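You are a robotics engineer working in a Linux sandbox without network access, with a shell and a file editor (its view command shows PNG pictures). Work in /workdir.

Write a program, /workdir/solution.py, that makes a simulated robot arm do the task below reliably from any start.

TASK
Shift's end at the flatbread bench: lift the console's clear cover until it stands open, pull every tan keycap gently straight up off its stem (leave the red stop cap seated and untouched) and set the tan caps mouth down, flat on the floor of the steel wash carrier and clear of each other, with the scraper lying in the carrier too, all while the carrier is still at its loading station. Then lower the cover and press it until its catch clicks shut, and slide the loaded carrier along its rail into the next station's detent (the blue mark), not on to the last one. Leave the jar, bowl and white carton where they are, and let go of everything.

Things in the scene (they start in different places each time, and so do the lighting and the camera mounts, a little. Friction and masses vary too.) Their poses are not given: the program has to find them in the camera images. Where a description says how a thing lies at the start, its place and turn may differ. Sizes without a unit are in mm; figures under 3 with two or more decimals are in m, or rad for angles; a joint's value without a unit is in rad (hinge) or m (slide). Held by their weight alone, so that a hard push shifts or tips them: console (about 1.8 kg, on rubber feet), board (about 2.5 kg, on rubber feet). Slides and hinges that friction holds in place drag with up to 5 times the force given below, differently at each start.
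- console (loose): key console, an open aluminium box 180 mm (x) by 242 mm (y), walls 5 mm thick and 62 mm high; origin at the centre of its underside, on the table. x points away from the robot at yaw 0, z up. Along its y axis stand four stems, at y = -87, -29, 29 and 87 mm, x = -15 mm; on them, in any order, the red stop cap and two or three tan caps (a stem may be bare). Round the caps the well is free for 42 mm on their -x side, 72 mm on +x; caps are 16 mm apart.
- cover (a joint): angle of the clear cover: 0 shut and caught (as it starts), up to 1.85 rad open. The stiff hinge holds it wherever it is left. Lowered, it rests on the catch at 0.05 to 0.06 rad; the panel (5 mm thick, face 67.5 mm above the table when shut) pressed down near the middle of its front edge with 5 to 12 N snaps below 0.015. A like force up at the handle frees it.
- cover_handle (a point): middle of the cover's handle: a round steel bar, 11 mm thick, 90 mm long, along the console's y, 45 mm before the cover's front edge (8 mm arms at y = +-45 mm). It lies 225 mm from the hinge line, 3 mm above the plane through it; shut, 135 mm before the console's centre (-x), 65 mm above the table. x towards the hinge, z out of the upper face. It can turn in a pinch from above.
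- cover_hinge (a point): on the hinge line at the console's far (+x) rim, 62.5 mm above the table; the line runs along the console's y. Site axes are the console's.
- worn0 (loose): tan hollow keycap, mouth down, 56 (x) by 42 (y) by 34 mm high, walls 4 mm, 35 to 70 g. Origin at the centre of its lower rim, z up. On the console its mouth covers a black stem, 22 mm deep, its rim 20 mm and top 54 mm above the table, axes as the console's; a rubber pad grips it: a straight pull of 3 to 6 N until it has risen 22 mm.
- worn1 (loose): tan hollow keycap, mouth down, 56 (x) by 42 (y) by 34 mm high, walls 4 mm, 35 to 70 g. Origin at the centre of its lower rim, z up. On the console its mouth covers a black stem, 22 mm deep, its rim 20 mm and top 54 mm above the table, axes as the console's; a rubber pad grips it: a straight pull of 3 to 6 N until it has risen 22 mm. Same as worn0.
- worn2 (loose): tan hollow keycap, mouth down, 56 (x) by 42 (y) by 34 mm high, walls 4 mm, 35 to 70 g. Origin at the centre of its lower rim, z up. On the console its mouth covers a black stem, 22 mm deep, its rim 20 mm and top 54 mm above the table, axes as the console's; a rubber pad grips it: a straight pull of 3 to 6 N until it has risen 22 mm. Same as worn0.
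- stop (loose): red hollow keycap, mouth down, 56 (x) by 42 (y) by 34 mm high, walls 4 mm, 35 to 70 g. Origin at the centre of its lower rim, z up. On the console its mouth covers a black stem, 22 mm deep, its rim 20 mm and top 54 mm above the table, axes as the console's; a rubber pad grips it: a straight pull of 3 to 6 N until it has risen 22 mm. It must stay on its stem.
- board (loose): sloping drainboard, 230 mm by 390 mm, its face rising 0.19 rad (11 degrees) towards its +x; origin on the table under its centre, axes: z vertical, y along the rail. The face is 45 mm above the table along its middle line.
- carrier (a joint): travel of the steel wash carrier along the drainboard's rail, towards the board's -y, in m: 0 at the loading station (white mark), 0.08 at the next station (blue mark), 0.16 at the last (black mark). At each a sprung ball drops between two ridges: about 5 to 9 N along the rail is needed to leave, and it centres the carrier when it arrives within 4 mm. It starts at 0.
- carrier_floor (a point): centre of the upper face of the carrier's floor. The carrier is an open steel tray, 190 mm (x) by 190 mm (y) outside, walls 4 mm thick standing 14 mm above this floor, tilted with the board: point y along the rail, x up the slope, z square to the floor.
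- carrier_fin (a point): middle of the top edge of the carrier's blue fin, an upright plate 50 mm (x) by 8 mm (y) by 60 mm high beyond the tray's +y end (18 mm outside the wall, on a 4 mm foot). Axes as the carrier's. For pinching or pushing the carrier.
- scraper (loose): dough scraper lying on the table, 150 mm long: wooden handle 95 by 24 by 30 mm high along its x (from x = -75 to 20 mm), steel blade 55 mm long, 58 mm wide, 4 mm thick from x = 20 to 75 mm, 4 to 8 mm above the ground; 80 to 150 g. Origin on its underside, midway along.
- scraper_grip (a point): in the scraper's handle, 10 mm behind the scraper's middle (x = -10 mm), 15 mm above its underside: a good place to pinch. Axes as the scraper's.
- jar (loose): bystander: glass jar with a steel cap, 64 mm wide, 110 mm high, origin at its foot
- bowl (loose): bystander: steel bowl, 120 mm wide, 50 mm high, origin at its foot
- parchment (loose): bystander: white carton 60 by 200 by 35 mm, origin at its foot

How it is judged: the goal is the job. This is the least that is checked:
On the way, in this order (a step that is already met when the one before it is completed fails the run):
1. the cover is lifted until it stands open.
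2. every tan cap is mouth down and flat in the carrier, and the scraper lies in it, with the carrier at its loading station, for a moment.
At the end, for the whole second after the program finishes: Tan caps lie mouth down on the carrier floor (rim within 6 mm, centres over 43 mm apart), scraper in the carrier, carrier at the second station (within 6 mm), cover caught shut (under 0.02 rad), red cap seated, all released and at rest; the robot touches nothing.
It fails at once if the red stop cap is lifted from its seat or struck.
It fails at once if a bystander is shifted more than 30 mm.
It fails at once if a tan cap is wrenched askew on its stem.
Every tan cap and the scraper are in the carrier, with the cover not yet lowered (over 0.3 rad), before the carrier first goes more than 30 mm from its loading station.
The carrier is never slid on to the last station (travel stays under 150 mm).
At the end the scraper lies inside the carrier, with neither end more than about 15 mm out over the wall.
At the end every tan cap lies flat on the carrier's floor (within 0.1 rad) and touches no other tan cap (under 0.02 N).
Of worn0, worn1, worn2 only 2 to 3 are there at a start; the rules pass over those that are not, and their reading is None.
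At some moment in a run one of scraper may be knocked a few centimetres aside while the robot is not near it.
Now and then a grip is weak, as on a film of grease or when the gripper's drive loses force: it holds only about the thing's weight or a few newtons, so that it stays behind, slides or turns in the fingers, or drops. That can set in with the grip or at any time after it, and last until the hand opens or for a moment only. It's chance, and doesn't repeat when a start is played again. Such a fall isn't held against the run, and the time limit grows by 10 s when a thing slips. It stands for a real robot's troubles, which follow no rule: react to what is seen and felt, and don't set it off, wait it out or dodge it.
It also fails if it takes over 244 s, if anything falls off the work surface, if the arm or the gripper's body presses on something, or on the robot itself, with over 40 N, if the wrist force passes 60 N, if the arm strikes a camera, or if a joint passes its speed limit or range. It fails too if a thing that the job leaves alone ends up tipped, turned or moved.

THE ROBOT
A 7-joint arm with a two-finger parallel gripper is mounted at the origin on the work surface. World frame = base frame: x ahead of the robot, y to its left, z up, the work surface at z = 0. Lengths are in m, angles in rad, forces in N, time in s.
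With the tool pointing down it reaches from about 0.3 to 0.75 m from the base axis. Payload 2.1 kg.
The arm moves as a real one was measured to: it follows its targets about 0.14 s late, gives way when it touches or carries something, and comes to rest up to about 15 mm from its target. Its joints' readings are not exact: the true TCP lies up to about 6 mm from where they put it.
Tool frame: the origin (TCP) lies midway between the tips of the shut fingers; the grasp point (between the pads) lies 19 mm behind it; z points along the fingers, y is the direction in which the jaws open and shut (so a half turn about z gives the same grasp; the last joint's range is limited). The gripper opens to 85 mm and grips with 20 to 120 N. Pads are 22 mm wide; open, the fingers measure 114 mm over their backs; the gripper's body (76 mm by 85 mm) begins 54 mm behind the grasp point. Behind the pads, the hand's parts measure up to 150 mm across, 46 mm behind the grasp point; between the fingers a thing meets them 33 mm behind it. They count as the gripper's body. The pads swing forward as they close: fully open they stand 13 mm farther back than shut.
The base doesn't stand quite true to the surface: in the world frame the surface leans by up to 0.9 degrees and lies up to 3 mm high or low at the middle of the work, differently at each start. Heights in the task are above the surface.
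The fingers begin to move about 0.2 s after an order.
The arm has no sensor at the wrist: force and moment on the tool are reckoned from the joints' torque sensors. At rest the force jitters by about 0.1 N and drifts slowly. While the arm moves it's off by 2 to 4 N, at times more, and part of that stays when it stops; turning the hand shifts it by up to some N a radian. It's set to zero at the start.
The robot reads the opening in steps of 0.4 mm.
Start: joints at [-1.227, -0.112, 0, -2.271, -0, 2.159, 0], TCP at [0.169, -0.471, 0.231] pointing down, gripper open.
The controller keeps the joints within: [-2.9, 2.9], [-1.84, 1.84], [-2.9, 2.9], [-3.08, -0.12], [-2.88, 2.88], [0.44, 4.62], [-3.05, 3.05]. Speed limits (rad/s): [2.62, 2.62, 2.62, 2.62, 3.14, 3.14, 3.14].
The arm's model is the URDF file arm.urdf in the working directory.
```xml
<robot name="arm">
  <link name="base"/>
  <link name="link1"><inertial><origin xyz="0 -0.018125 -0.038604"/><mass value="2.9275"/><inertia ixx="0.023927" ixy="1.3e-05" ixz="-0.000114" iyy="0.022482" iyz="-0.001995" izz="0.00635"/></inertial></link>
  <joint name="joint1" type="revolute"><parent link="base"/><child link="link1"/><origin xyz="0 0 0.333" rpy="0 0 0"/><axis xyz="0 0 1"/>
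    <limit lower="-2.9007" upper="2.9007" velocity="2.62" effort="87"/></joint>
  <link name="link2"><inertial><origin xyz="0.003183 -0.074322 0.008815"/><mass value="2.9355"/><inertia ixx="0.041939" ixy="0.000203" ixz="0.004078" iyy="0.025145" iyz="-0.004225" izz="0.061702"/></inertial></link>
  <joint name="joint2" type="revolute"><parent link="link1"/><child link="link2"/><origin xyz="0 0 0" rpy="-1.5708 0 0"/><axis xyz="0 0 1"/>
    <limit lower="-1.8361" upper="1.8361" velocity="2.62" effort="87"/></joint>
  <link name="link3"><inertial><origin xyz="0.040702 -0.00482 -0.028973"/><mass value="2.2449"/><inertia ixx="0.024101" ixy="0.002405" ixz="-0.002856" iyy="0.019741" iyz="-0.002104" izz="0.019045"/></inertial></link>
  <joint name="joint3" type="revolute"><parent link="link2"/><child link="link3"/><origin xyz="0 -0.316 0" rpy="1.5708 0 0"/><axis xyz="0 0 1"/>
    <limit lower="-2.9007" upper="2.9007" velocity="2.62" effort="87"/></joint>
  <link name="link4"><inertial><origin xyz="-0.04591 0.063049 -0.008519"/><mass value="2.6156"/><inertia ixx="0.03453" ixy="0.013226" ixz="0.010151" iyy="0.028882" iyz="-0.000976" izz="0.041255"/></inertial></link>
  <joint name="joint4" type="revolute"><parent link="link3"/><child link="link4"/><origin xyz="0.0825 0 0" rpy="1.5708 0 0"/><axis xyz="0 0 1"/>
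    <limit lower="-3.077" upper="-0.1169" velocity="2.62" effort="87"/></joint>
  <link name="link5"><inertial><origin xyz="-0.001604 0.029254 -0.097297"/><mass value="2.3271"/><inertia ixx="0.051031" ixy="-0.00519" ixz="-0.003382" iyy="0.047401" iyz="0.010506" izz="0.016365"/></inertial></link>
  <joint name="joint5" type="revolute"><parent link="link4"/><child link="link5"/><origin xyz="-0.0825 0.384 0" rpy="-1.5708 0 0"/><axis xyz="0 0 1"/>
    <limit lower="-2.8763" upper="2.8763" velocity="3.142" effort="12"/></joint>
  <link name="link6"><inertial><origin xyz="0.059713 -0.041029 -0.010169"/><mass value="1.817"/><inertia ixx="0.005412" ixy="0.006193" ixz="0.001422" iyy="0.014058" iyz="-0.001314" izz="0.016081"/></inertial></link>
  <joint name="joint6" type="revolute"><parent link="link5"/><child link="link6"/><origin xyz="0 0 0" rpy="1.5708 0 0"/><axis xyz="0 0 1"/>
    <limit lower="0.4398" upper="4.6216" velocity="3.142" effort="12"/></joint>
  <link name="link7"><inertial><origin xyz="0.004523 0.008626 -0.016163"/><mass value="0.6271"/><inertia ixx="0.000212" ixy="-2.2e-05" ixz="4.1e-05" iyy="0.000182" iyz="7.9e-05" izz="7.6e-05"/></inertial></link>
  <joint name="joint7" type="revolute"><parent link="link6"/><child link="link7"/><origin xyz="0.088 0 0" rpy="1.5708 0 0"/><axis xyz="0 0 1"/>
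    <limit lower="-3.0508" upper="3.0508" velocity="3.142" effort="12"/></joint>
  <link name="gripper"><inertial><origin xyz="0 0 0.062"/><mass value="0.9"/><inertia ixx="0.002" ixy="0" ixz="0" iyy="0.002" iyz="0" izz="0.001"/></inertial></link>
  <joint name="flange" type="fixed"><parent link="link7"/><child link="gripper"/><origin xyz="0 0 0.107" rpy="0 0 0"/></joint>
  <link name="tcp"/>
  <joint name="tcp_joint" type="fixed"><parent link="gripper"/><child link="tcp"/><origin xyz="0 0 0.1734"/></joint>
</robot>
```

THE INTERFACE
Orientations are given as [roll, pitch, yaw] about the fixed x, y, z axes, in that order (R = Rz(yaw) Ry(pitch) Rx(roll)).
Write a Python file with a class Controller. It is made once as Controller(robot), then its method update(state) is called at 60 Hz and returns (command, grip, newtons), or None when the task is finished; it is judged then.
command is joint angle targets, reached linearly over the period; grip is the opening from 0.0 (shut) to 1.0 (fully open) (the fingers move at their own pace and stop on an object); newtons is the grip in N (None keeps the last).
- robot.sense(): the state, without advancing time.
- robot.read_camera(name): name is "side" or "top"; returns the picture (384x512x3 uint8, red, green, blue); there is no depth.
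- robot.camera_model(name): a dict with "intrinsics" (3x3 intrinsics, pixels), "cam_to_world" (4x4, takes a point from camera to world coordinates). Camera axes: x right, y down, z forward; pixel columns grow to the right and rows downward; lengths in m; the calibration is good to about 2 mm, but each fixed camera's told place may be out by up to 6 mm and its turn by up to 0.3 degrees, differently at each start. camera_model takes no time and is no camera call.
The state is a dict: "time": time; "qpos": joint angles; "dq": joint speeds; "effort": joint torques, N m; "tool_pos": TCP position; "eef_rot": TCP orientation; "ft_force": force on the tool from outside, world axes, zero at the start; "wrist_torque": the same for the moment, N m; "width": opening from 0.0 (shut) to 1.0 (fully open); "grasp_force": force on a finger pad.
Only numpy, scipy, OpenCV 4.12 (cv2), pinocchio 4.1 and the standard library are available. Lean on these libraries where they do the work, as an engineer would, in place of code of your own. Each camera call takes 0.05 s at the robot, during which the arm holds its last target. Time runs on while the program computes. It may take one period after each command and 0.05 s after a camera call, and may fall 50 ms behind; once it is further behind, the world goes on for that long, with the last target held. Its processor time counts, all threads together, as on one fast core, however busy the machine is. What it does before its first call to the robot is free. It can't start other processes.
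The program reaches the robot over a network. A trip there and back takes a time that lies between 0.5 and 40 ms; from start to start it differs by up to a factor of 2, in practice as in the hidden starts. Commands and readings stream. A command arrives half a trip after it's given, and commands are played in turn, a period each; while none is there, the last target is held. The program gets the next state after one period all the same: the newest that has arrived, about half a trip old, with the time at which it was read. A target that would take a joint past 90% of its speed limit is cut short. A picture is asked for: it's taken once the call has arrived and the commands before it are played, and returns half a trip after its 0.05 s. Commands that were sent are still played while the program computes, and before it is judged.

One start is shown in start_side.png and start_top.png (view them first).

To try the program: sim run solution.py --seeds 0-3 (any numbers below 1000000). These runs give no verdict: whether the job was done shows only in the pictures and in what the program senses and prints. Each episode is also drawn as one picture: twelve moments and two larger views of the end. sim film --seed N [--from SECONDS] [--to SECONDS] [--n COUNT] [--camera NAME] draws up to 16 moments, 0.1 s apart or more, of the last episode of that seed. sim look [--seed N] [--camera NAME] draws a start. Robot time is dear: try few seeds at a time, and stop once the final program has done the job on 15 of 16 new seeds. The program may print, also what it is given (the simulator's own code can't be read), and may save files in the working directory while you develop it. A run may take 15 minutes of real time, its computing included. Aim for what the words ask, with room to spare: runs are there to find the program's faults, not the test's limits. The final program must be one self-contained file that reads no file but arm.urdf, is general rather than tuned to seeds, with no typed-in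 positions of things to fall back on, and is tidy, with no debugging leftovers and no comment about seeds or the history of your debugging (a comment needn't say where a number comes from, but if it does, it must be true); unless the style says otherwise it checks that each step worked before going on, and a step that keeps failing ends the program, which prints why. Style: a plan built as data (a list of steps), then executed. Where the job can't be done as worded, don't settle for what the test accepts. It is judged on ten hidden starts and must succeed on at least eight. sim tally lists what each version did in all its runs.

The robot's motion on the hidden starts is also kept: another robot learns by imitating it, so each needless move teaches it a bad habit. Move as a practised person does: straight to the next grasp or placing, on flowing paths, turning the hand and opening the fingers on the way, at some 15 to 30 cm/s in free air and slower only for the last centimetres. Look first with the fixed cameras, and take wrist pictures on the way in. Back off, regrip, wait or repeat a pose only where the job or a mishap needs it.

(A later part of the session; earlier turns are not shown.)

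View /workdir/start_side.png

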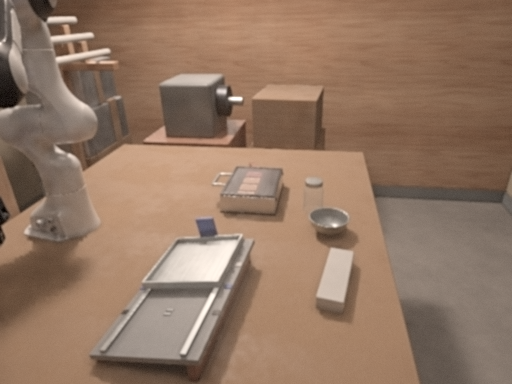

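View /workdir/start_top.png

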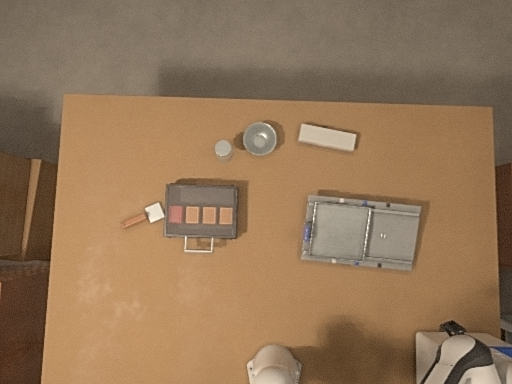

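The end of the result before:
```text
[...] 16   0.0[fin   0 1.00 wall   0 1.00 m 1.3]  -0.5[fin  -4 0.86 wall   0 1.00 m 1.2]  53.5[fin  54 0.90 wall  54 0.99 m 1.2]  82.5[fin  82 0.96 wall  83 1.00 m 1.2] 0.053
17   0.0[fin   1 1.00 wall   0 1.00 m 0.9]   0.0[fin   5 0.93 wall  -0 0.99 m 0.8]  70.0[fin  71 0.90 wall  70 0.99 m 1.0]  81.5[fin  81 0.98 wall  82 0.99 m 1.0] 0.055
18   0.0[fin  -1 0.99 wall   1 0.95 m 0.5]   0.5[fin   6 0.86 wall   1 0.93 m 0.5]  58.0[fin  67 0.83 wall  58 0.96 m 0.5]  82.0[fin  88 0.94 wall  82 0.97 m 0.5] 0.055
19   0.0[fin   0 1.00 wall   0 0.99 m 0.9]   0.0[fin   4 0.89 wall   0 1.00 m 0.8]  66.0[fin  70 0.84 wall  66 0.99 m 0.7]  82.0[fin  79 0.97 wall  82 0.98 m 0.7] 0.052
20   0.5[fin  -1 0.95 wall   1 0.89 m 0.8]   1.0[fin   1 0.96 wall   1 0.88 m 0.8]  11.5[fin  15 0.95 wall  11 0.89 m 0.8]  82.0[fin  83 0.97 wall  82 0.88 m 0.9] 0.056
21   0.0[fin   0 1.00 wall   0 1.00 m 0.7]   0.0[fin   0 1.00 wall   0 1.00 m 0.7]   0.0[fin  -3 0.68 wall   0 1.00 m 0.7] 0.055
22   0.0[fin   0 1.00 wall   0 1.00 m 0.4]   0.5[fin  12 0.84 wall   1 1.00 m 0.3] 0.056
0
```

```bash
cd /workdir && cat > dev/fin.sh <<'E'
#!/bin/bash
cd /workdir; sim run solution.py --seeds $1 > /tmp/o.txt 2>&1; cat /tmp/o.txt >> dev/final.log
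grep -v -E ' s  (move the|check the|lower the|open the|press the|slide the)|printed:|drawn' /tmp/o.txt | sed 's/(forces smoothed.*limit)//' | cut -c1-140
python3 - <<'P'
import re,cv2,numpy as np
T=[]
for s,f in re.findall(r'seed (\d+) drawn, picture: (\S+)',open('/tmp/o.txt').read()):
    im=cv2.imread(f)[675:]
    im=cv2.resize(np.hstack([im[130:330,170:570],im[130:450,750:1150][::1]][1:]),None,fx=2,fy=2,interpolation=cv2.INTER_CUBIC)
    cv2.putText(im,s,(5,25),0,.9,(255,255,255),2);T.append(im)
while len(T)%2:T.append(T[0]*0)
cv2.imwrite('/tmp/e.png',np.vstack([np.hstack(T[r:r+2]) for r in range(0,len(T),2)]))
P
E
chmod +x dev/fin.sh; dev/fin.sh 104-107
```

View /tmp/e.png

```text
seed 104: ran (58.2 s, 1.09 s of it while the program computed)
  peaks : {'wrist_N': 22.16, 'joint_speed': 0.5}
      15.2 s    set down +4 mm from the expected height
      23.0 s    set down +4 mm from the expected height
      30.8 s    set down +5 mm from the expected height
      40.3 s    set down -1 mm from the expected height
      50.3 s    the panel stopped -3 mm from its shut height
      53.1 s    seen: the cover at 0.005 rad
      56.8 s    travel 81.5 mm as felt, 81.5 mm as seen
      56.8 s  the job is done
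seed 105: ran (59.34 s, 1.15 s of it while the program computed)
  peaks : {'wrist_N': 22.94, 'joint_speed': 0.57}
      15.1 s    set down +5 mm from the expected height
      23.1 s    set down +6 mm from the expected height
      31.2 s    set down +6 mm from the expected height
      41.4 s    set down +5 mm from the expected height
      51.5 s    the panel stopped -0 mm from its shut height
      54.2 s    seen: the cover at 0.000 rad
      57.9 s    travel 81.0 mm as felt, 82.0 mm as seen
      57.9 s  the job is done
seed 106: ran (61.32 s, 1.05 s of it while the program computed)
  peaks : {'wrist_N': 21.9, 'joint_speed': 0.55}
      15.5 s    set down +1 mm from the expected height
      23.9 s    set down +1 mm from the expected height
      32.3 s    set down +2 mm from the expected height
      43.2 s    set down +0 mm from the expected height
      53.6 s    the panel stopped -4 mm from its shut height
      56.3 s    seen: the cover at 0.000 rad
      59.9 s    travel 80.5 mm as felt, 81.5 mm as seen
      59.9 s  the job is done
seed 107: ran (52.13 s, 0.98 s of it while the program computed)
  peaks : {'wrist_N': 24.04, 'joint_speed': 0.32}
      11.5 s    mishap: the grip went weak; the cap is still on its stem
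      16.7 s    set down +5 mm from the expected height
      24.3 s    set down +6 mm from the expected height
      34.0 s    set down +6 mm from the expected height
      44.4 s    the panel stopped -4 mm from its shut height
      47.1 s    seen: the cover at 0.000 rad
      50.7 s    travel 80.6 mm as felt, 82.5 mm as seen
      50.7 s  the job is done
4 run
```

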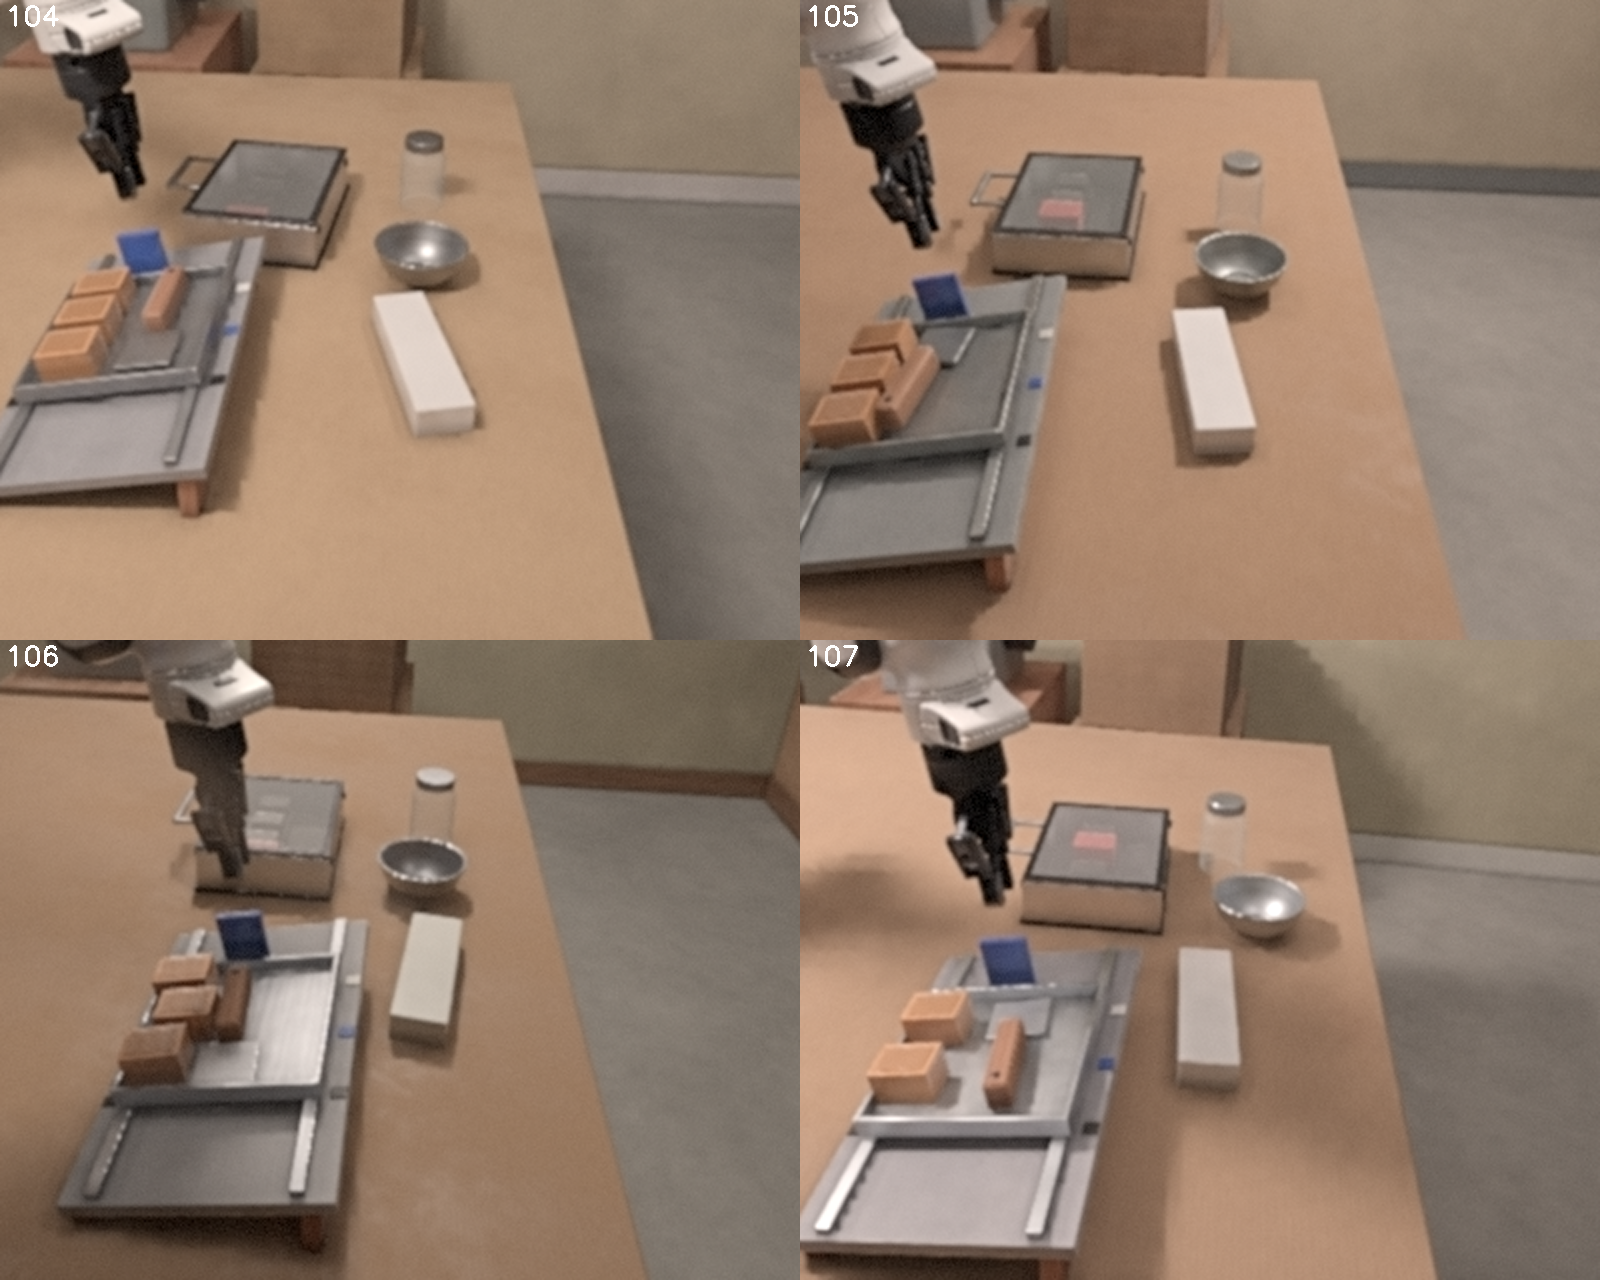

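```bash
cd /workdir && for s in 105 106; do sim film --seed $s --from 48 --to 48.1 --n 1 --camera top | tail -1; cp pics/$(ls -t pics | head -1) /tmp/t$s.png; sim film --seed $s --from 53 --to 61 --n 4 | tail -1; cp pics/$(ls -t pics | head -1) /tmp/s$s.png; done; python3 - <<'E'
import cv2,numpy as np
for n in ('t105','s105'):print(cv2.imread(f'/tmp/{n}.png').shape)
a=[cv2.imread(f'/tmp/t{s}.png') for s in (105,106)]
h,w=a[0].shape[:2]
cv2.imwrite('/tmp/b.png',np.hstack([cv2.resize(i[int(h*.35):int(h*.75),int(w*.55):int(w*.9)],(800,690),interpolation=cv2.INTER_CUBIC) for i in a]))
E
```

View /tmp/b.png

View /tmp/s106.png

```text
picture: /workdir/pics/part_5_105.png
picture: /workdir/pics/part_6_105.png
picture: /workdir/pics/part_7_106.png
picture: /workdir/pics/part_8_106.png
(450, 1200, 3)
(900, 1200, 3)
```

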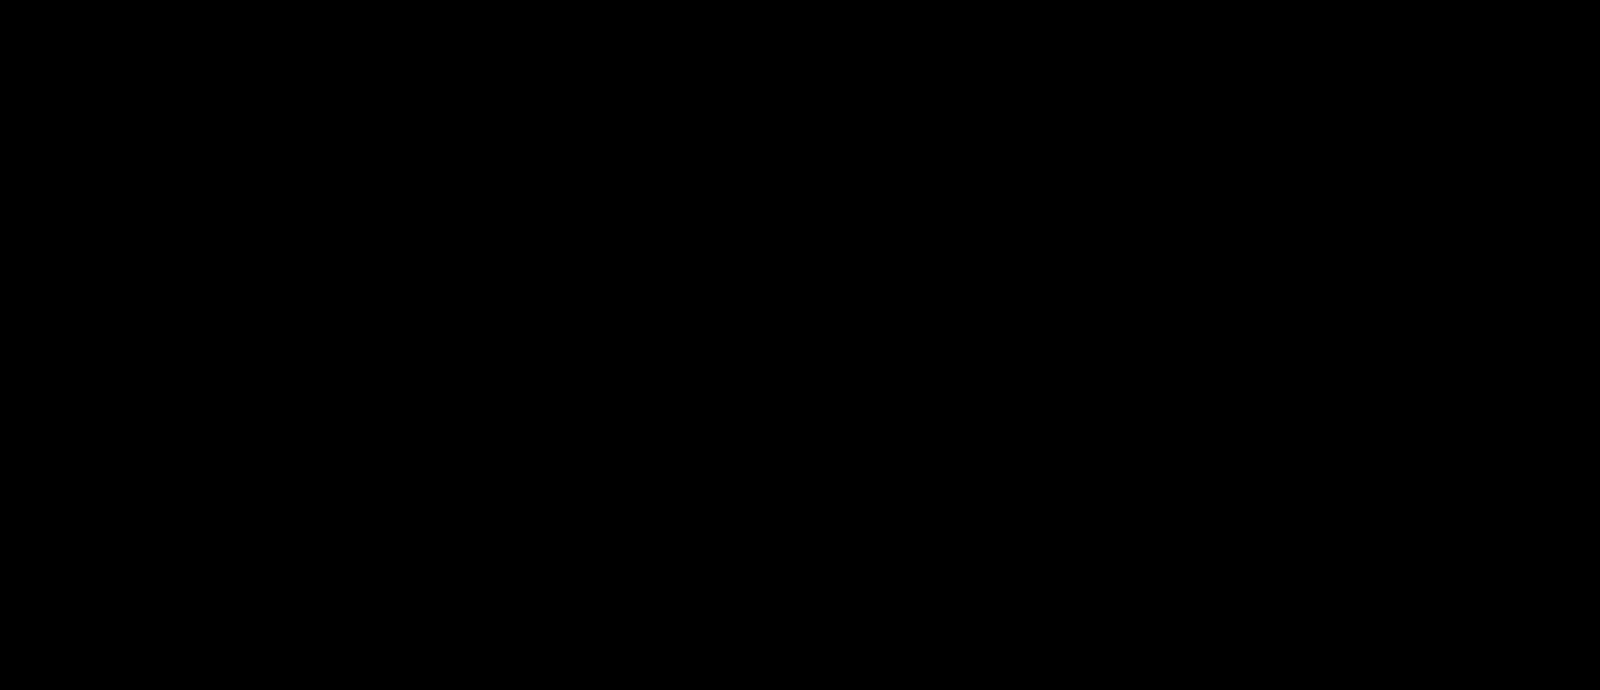

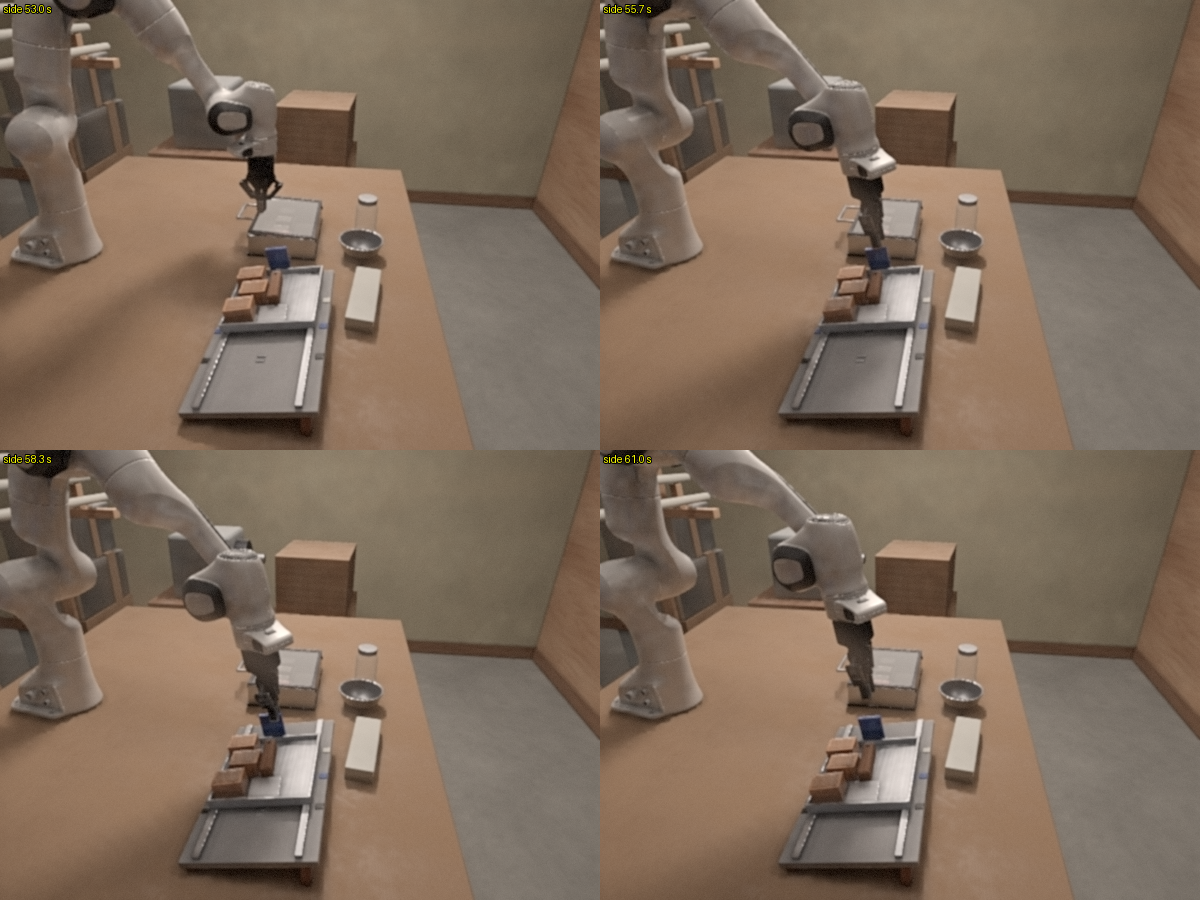

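```bash
cd /workdir && python3 - <<'E'
import cv2,numpy as np
a=[cv2.imread(f'/tmp/t{s}.png') for s in (105,106)]
cv2.imwrite('/tmp/b.png',np.hstack([cv2.resize(i[170:320,340:510],(850,750),interpolation=cv2.INTER_CUBIC) for i in a]))
E
```

View /tmp/b.png

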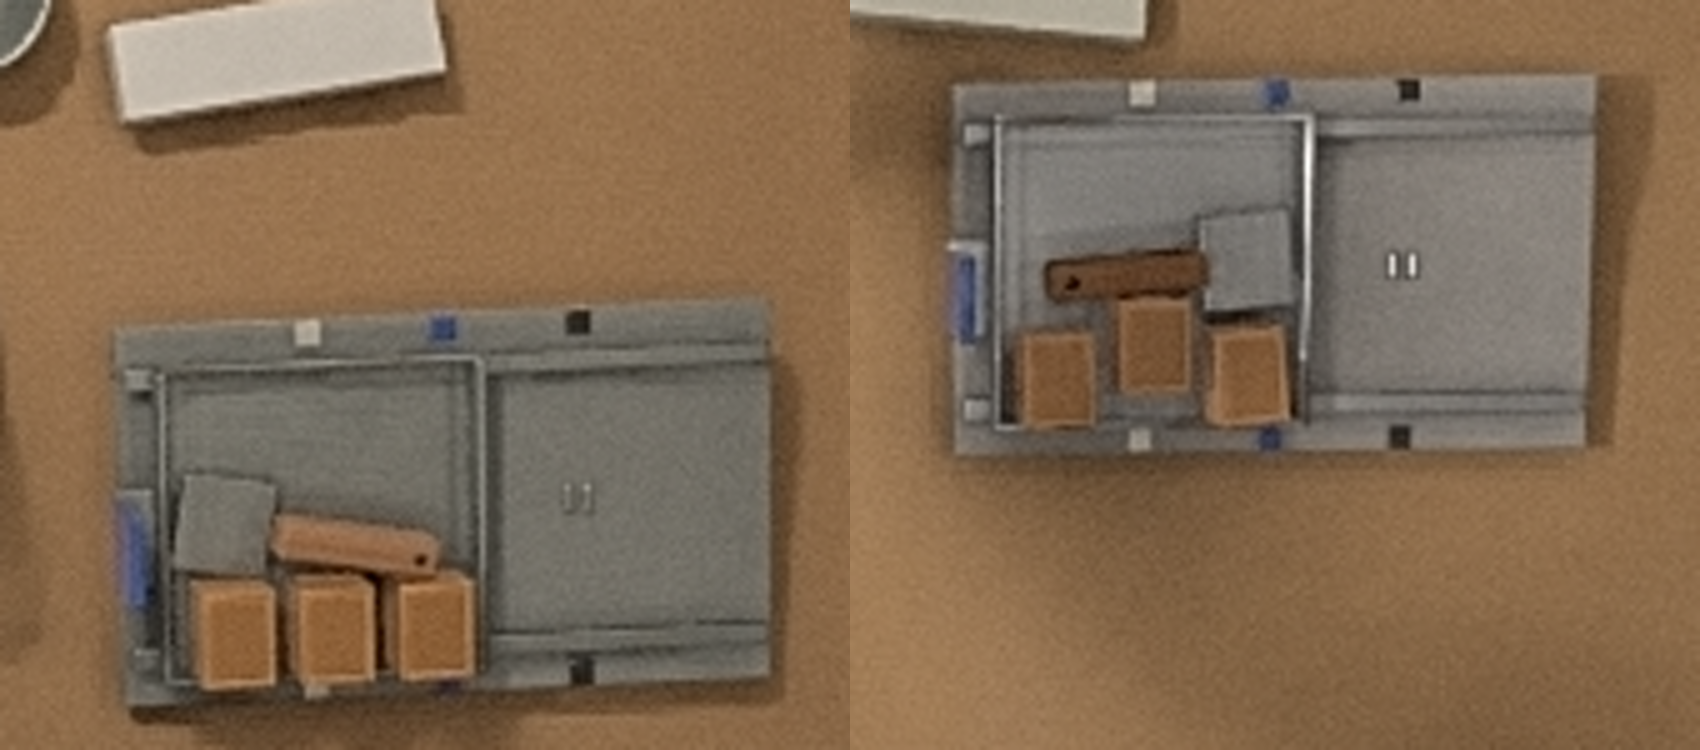

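```bash
cd /workdir && sed -i 's/im\[130:450,750:1150\]/im[130:450,680:1080]/' dev/fin.sh && dev/fin.sh 108-111
```

View /tmp/e.png

```text
seed 108: ran (60.86 s, 1.05 s of it while the program computed)
  peaks : {'wrist_N': 19.69, 'joint_speed': 0.61}
      15.4 s    set down +1 mm from the expected height
      23.8 s    set down +2 mm from the expected height
      32.2 s    set down +2 mm from the expected height
      42.9 s    set down +1 mm from the expected height
      53.1 s    the panel stopped -2 mm from its shut height
      55.8 s    seen: the cover at 0.000 rad
      59.4 s    travel 80.6 mm as felt, 82.5 mm as seen
      59.4 s  the job is done
seed 109: ran (53.65 s, 0.98 s of it while the program computed)
  peaks : {'wrist_N': 26.26, 'joint_speed': 0.54}
      15.2 s    set down +8 mm from the expected height
      19.9 s    mishap: the grip went weak; the cap is still on its stem
      25.3 s    set down +10 mm from the expected height
      35.4 s    set down +14 mm from the expected height
      45.8 s    the panel stopped -4 mm from its shut height
      48.6 s    seen: the cover at 0.010 rad
      52.2 s    travel 80.6 mm as felt, 80.5 mm as seen
      52.2 s  the job is done
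seed 110: ran (52.35 s, 0.97 s of it while the program computed)
  peaks : {'wrist_N': 23.62, 'joint_speed': 0.4}
      15.5 s    set down +4 mm from the expected height
      24.0 s    set down +5 mm from the expected height
      34.1 s    set down +5 mm from the expected height
      44.5 s    the panel stopped -4 mm from its shut height
      47.2 s    seen: the cover at 0.015 rad
      50.9 s    travel 80.3 mm as felt, 81.0 mm as seen
      50.9 s  the job is done
seed 111: ran (62.01 s, 1.12 s of it while the program computed)
  peaks : {'wrist_N': 21.67, 'joint_speed': 0.5}
      14.7 s    set down +5 mm from the expected height
      22.2 s    set down +6 mm from the expected height
      27.1 s    mishap: it slipped from the fingers; the cap is still on its stem
      33.6 s    set down +5 mm from the expected height
      44.2 s    set down +8 mm from the expected height
      54.2 s    the panel stopped -1 mm from its shut height
      57.0 s    seen: the cover at 0.000 rad
      60.5 s    travel 80.7 mm as felt, 81.5 mm as seen
      60.5 s  the job is done
4 run
```

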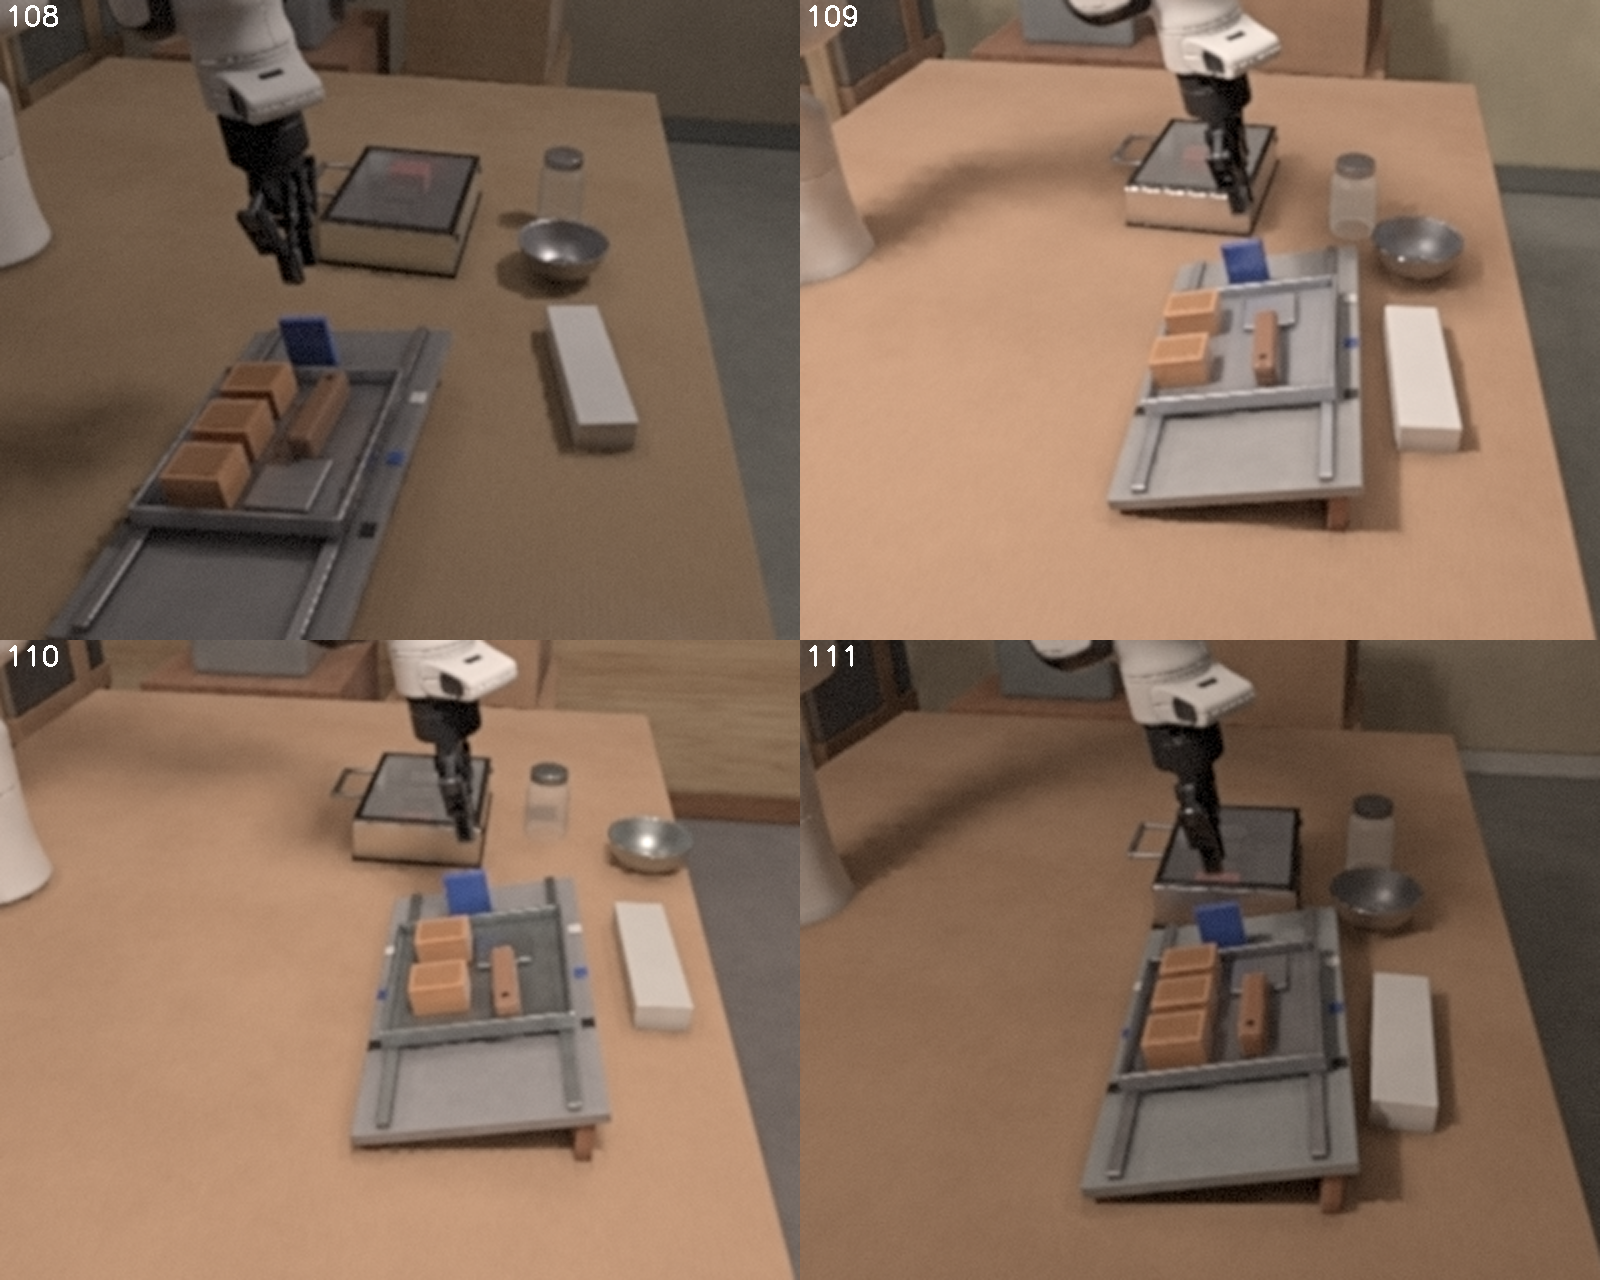

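```bash
cd /workdir && dev/fin.sh 112-115
```

View /tmp/e.png

```text
seed 112: ran (64.05 s, 0.8 s of it while the program computed)
  peaks : {'wrist_N': 22.39, 'joint_speed': 0.39}
      15.5 s    set down +8 mm from the expected height
      23.8 s    set down +13 mm from the expected height
      28.7 s    mishap: the grip went weak; the cap is still on its stem
      34.3 s    set down +8 mm from the expected height
      44.9 s    set down +10 mm from the expected height
      55.9 s    the panel stopped -9 mm from its shut height
      58.9 s    seen: the cover at 0.000 rad
      62.5 s    travel 80.5 mm as felt, 81.0 mm as seen
      62.5 s  the job is done
seed 113: ran (60.0 s, 0.92 s of it while the program computed)
  peaks : {'wrist_N': 22.85, 'joint_speed': 0.36}
      15.2 s    set down +3 mm from the expected height
      23.3 s    set down +3 mm from the expected height
      31.4 s    set down +3 mm from the expected height
      36.7 s    mishap: the grip went weak; the scraper has hardly left the ground
      42.1 s    set down +1 mm from the expected height
      52.3 s    the panel stopped -0 mm from its shut height
      54.9 s    seen: the cover at 0.010 rad
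      58.6 s    travel 81.0 mm as felt, 82.5 mm as seen
      58.6 s  the job is done
seed 114: ran (59.28 s, 0.97 s of it while the program computed)
  peaks : {'wrist_N': 22.59, 'joint_speed': 0.59}
      15.3 s    set down +7 mm from the expected height
      23.2 s    set down +8 mm from the expected height
      31.2 s    set down +8 mm from the expected height
      41.2 s    set down +11 mm from the expected height
      51.5 s    the panel stopped -7 mm from its shut height
      54.2 s    seen: the cover at 0.000 rad
      57.8 s    travel 80.8 mm as felt, 80.5 mm as seen
      57.8 s  the job is done
seed 115: ran (51.33 s, 0.86 s of it while the program computed)
  peaks : {'wrist_N': 20.49, 'joint_speed': 0.33}
      15.4 s    set down +5 mm from the expected height
      23.6 s    set down +6 mm from the expected height
      33.4 s    set down +4 mm from the expected height
      43.5 s    the panel stopped -4 mm from its shut height
      46.2 s    seen: the cover at 0.000 rad
      49.9 s    travel 80.8 mm as felt, 82.5 mm as seen
      49.9 s  the job is done
4 run
```

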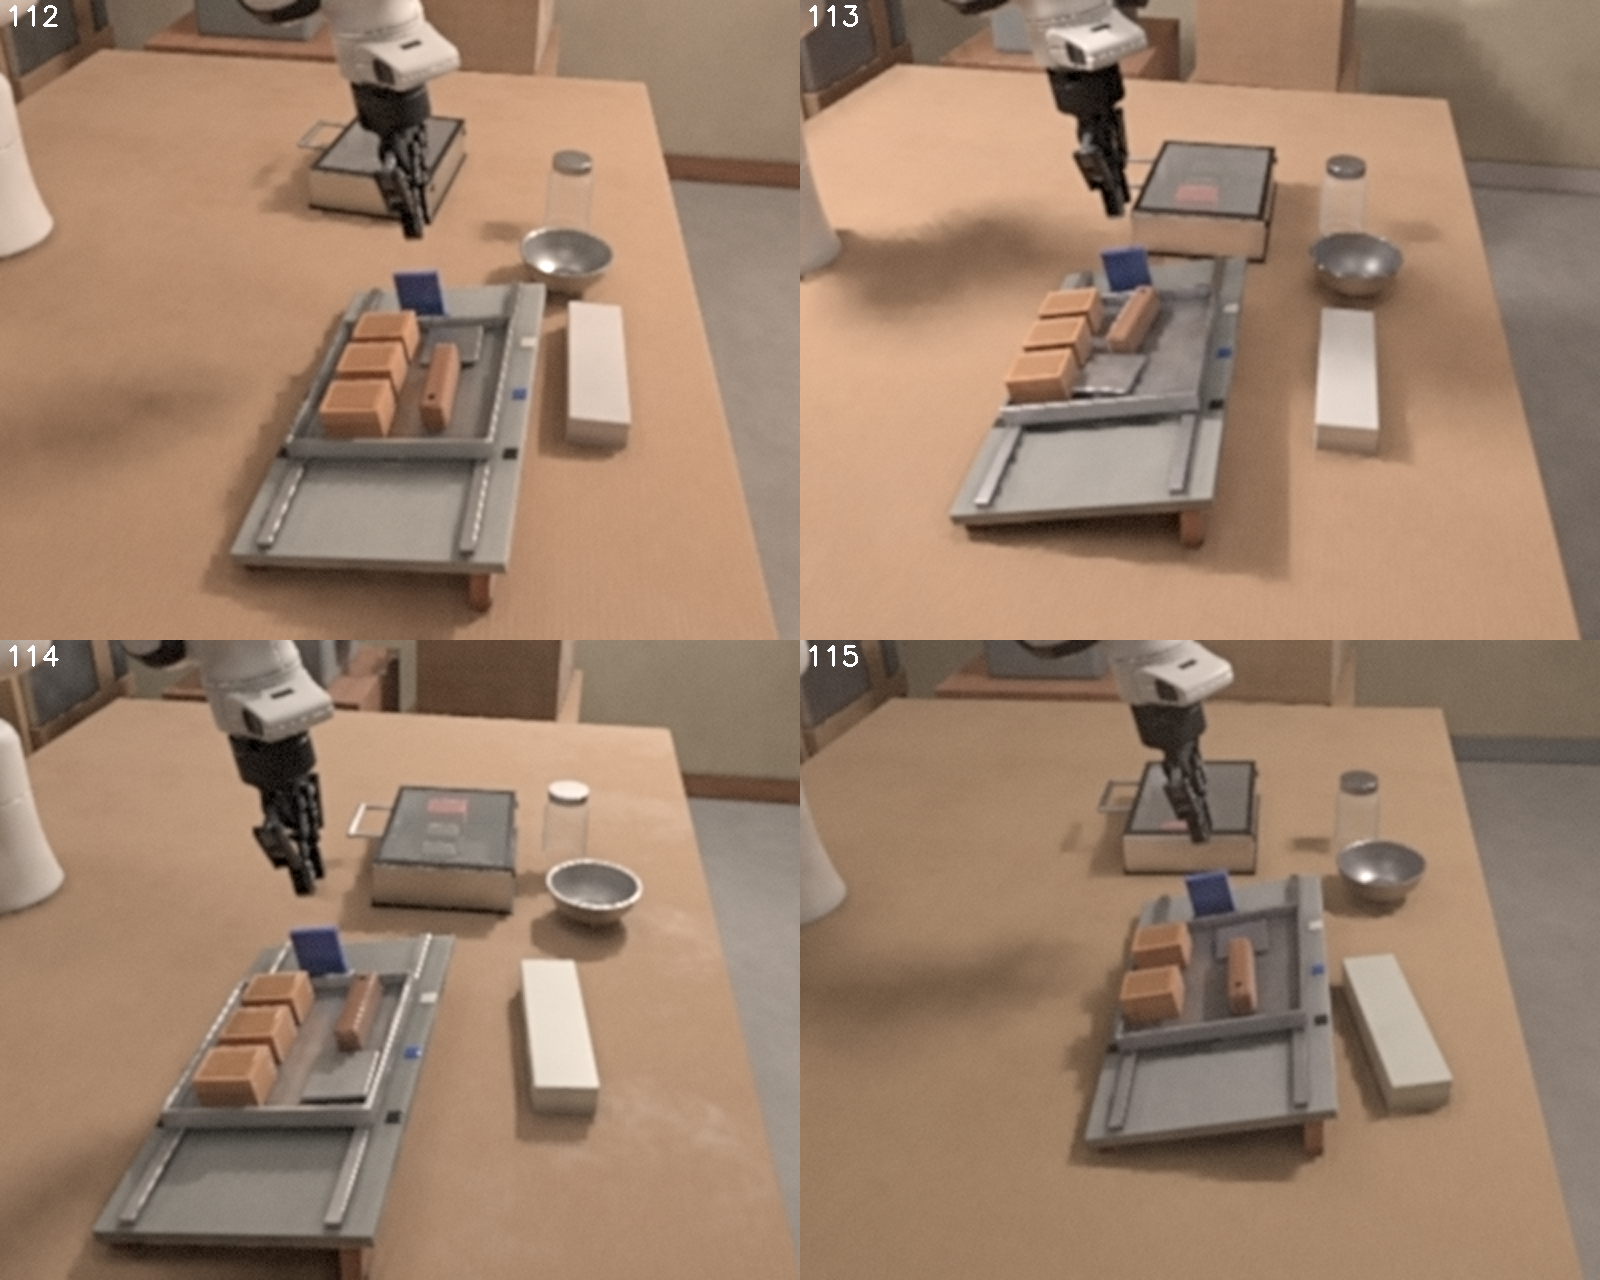

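```bash
cd /workdir && dev/fin.sh 116-119; sim tally | tail -5
```

View /tmp/e.png

```text
seed 116: ran (57.31 s, 1.12 s of it while the program computed)
  peaks : {'wrist_N': 22.67, 'joint_speed': 0.52}
      12.8 s    mishap: it slipped from the fingers; the cap is still on its stem
      19.5 s    set down +3 mm from the expected height
      24.2 s    mishap: the grip went weak; the cap is still on its stem
      29.1 s    set down +13 mm from the expected height
      39.4 s    set down +3 mm from the expected height
      49.5 s    the panel stopped -1 mm from its shut height
      52.2 s    seen: the cover at 0.000 rad
      55.9 s    travel 80.9 mm as felt, 81.5 mm as seen
      55.9 s  the job is done
seed 117: ran (52.73 s, 0.91 s of it while the program computed)
  peaks : {'wrist_N': 21.49, 'joint_speed': 0.32}
      15.5 s    set down +0 mm from the expected height
      24.3 s    set down +0 mm from the expected height
      34.7 s    set down -3 mm from the expected height
      45.1 s    the panel stopped -1 mm from its shut height
      47.7 s    seen: the cover at 0.010 rad
      51.4 s    travel 80.8 mm as felt, 83.0 mm as seen
      51.4 s  the job is done
seed 118: ran (61.2 s, 1.12 s of it while the program computed)
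  peaks : {'wrist_N': 23.05, 'joint_speed': 0.54}
      15.7 s    set down +8 mm from the expected height
      24.2 s    set down +3 mm from the expected height
      32.6 s    set down +3 mm from the expected height
      42.9 s    set down +6 mm from the expected height
      53.4 s    the panel stopped -3 mm from its shut height
      56.1 s    seen: the cover at 0.000 rad
      59.8 s    travel 80.9 mm as felt, 82.5 mm as seen
      59.8 s  the job is done
seed 119: ran (59.45 s, 1.32 s of it while the program computed)
  peaks : {'wrist_N': 24.97, 'joint_speed': 0.38}
      15.4 s    set down +2 mm from the expected height
      23.0 s    set down +3 mm from the expected height
      31.1 s    set down +3 mm from the expected height
      41.2 s    set down +2 mm from the expected height
      51.7 s    the panel stopped -4 mm from its shut height
      54.4 s    seen: the cover at 0.000 rad
      58.1 s    travel 80.9 mm as felt, 81.5 mm as seen
      58.1 s  the job is done
4 run
version 14, dev/try.py: 4 runs, on seeds 30-33; peak wrist force 24 N, highest fall 0 mm, largest shift of a thing to be left alone 0 mm
version 15, dev/try.py: 4 runs, on seeds 13,34-36; peak wrist force 14 N, highest fall 66 mm, largest shift of a thing to be left alone 0 mm
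version 16, solution.py: 4 runs, on seeds 100-103; peak wrist force 25 N, highest fall 1 mm, largest shift of a thing to be left alone 0 mm
version 17, dev/try.py: 1 runs, on seeds 102; peak wrist force 24 N, highest fall 0 mm, largest shift of a thing to be left alone 0 mm
version 18, solution.py as it stands: 16 runs, on seeds 104-119; peak wrist force 26 N, highest fall 0 mm, largest shift of a thing to be left alone 0 mm
```

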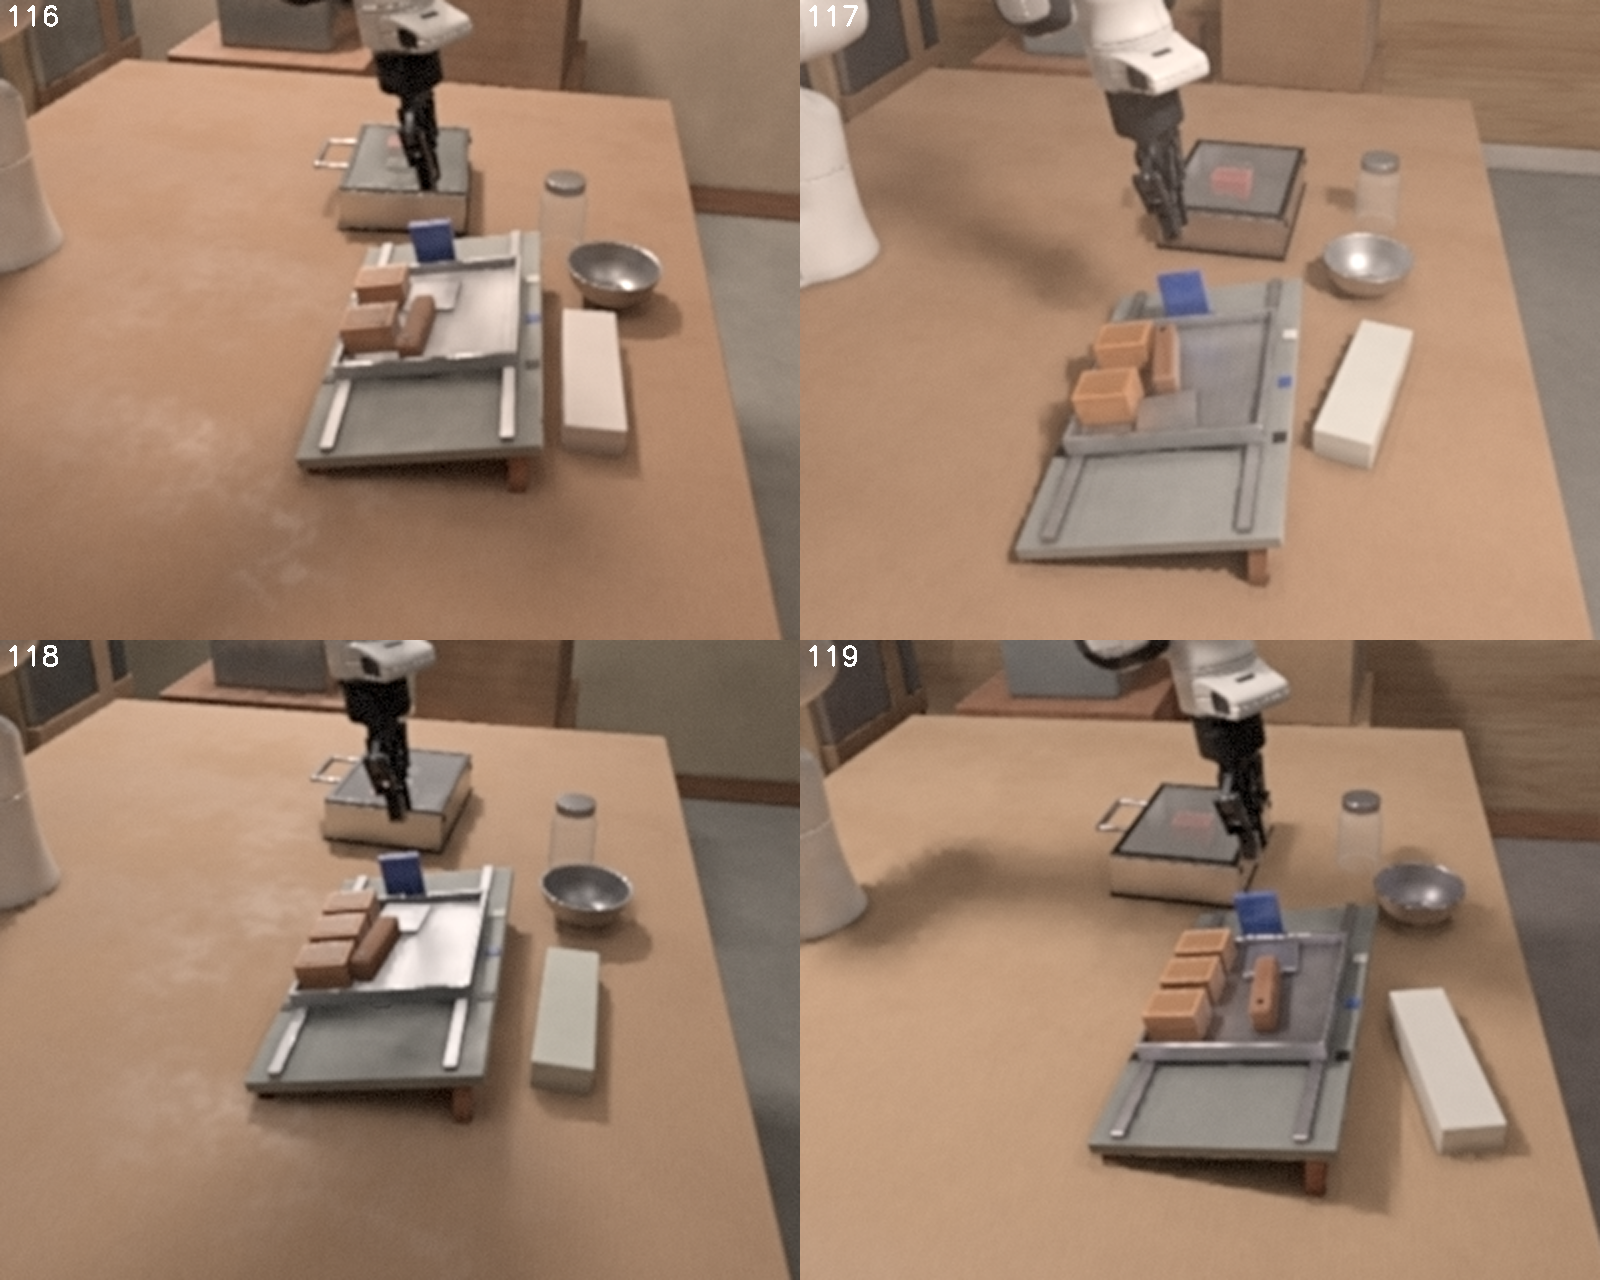

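```bash
cd /workdir && grep -n -i -E 'seed|dbg|debug|pickle|open\(|todo' solution.py; grep -n -E '^(import|from)|urdf' solution.py; grep -c mishap dev/final.log; grep -o "joint_speed': [0-9.]*" dev/final.log | sort | tail -1; sim tally | tail -1
```

```text
7:from collections import deque, namedtuple
8:from contextlib import suppress
9:from functools import partial
10:from itertools import product
12:import cv2
13:import numpy as np
14:import pinocchio as pin
15:from scipy.ndimage import convolve1d
16:from scipy.optimize import minimize
17:from scipy.special import expit
598:        self.model = pin.buildModelFromUrdf("arm.urdf")
7
joint_speed': 0.61
version 18, solution.py as it stands: 16 runs, on seeds 104-119; peak wrist force 26 N, highest fall 0 mm, largest shift of a thing to be left alone 0 mm
```

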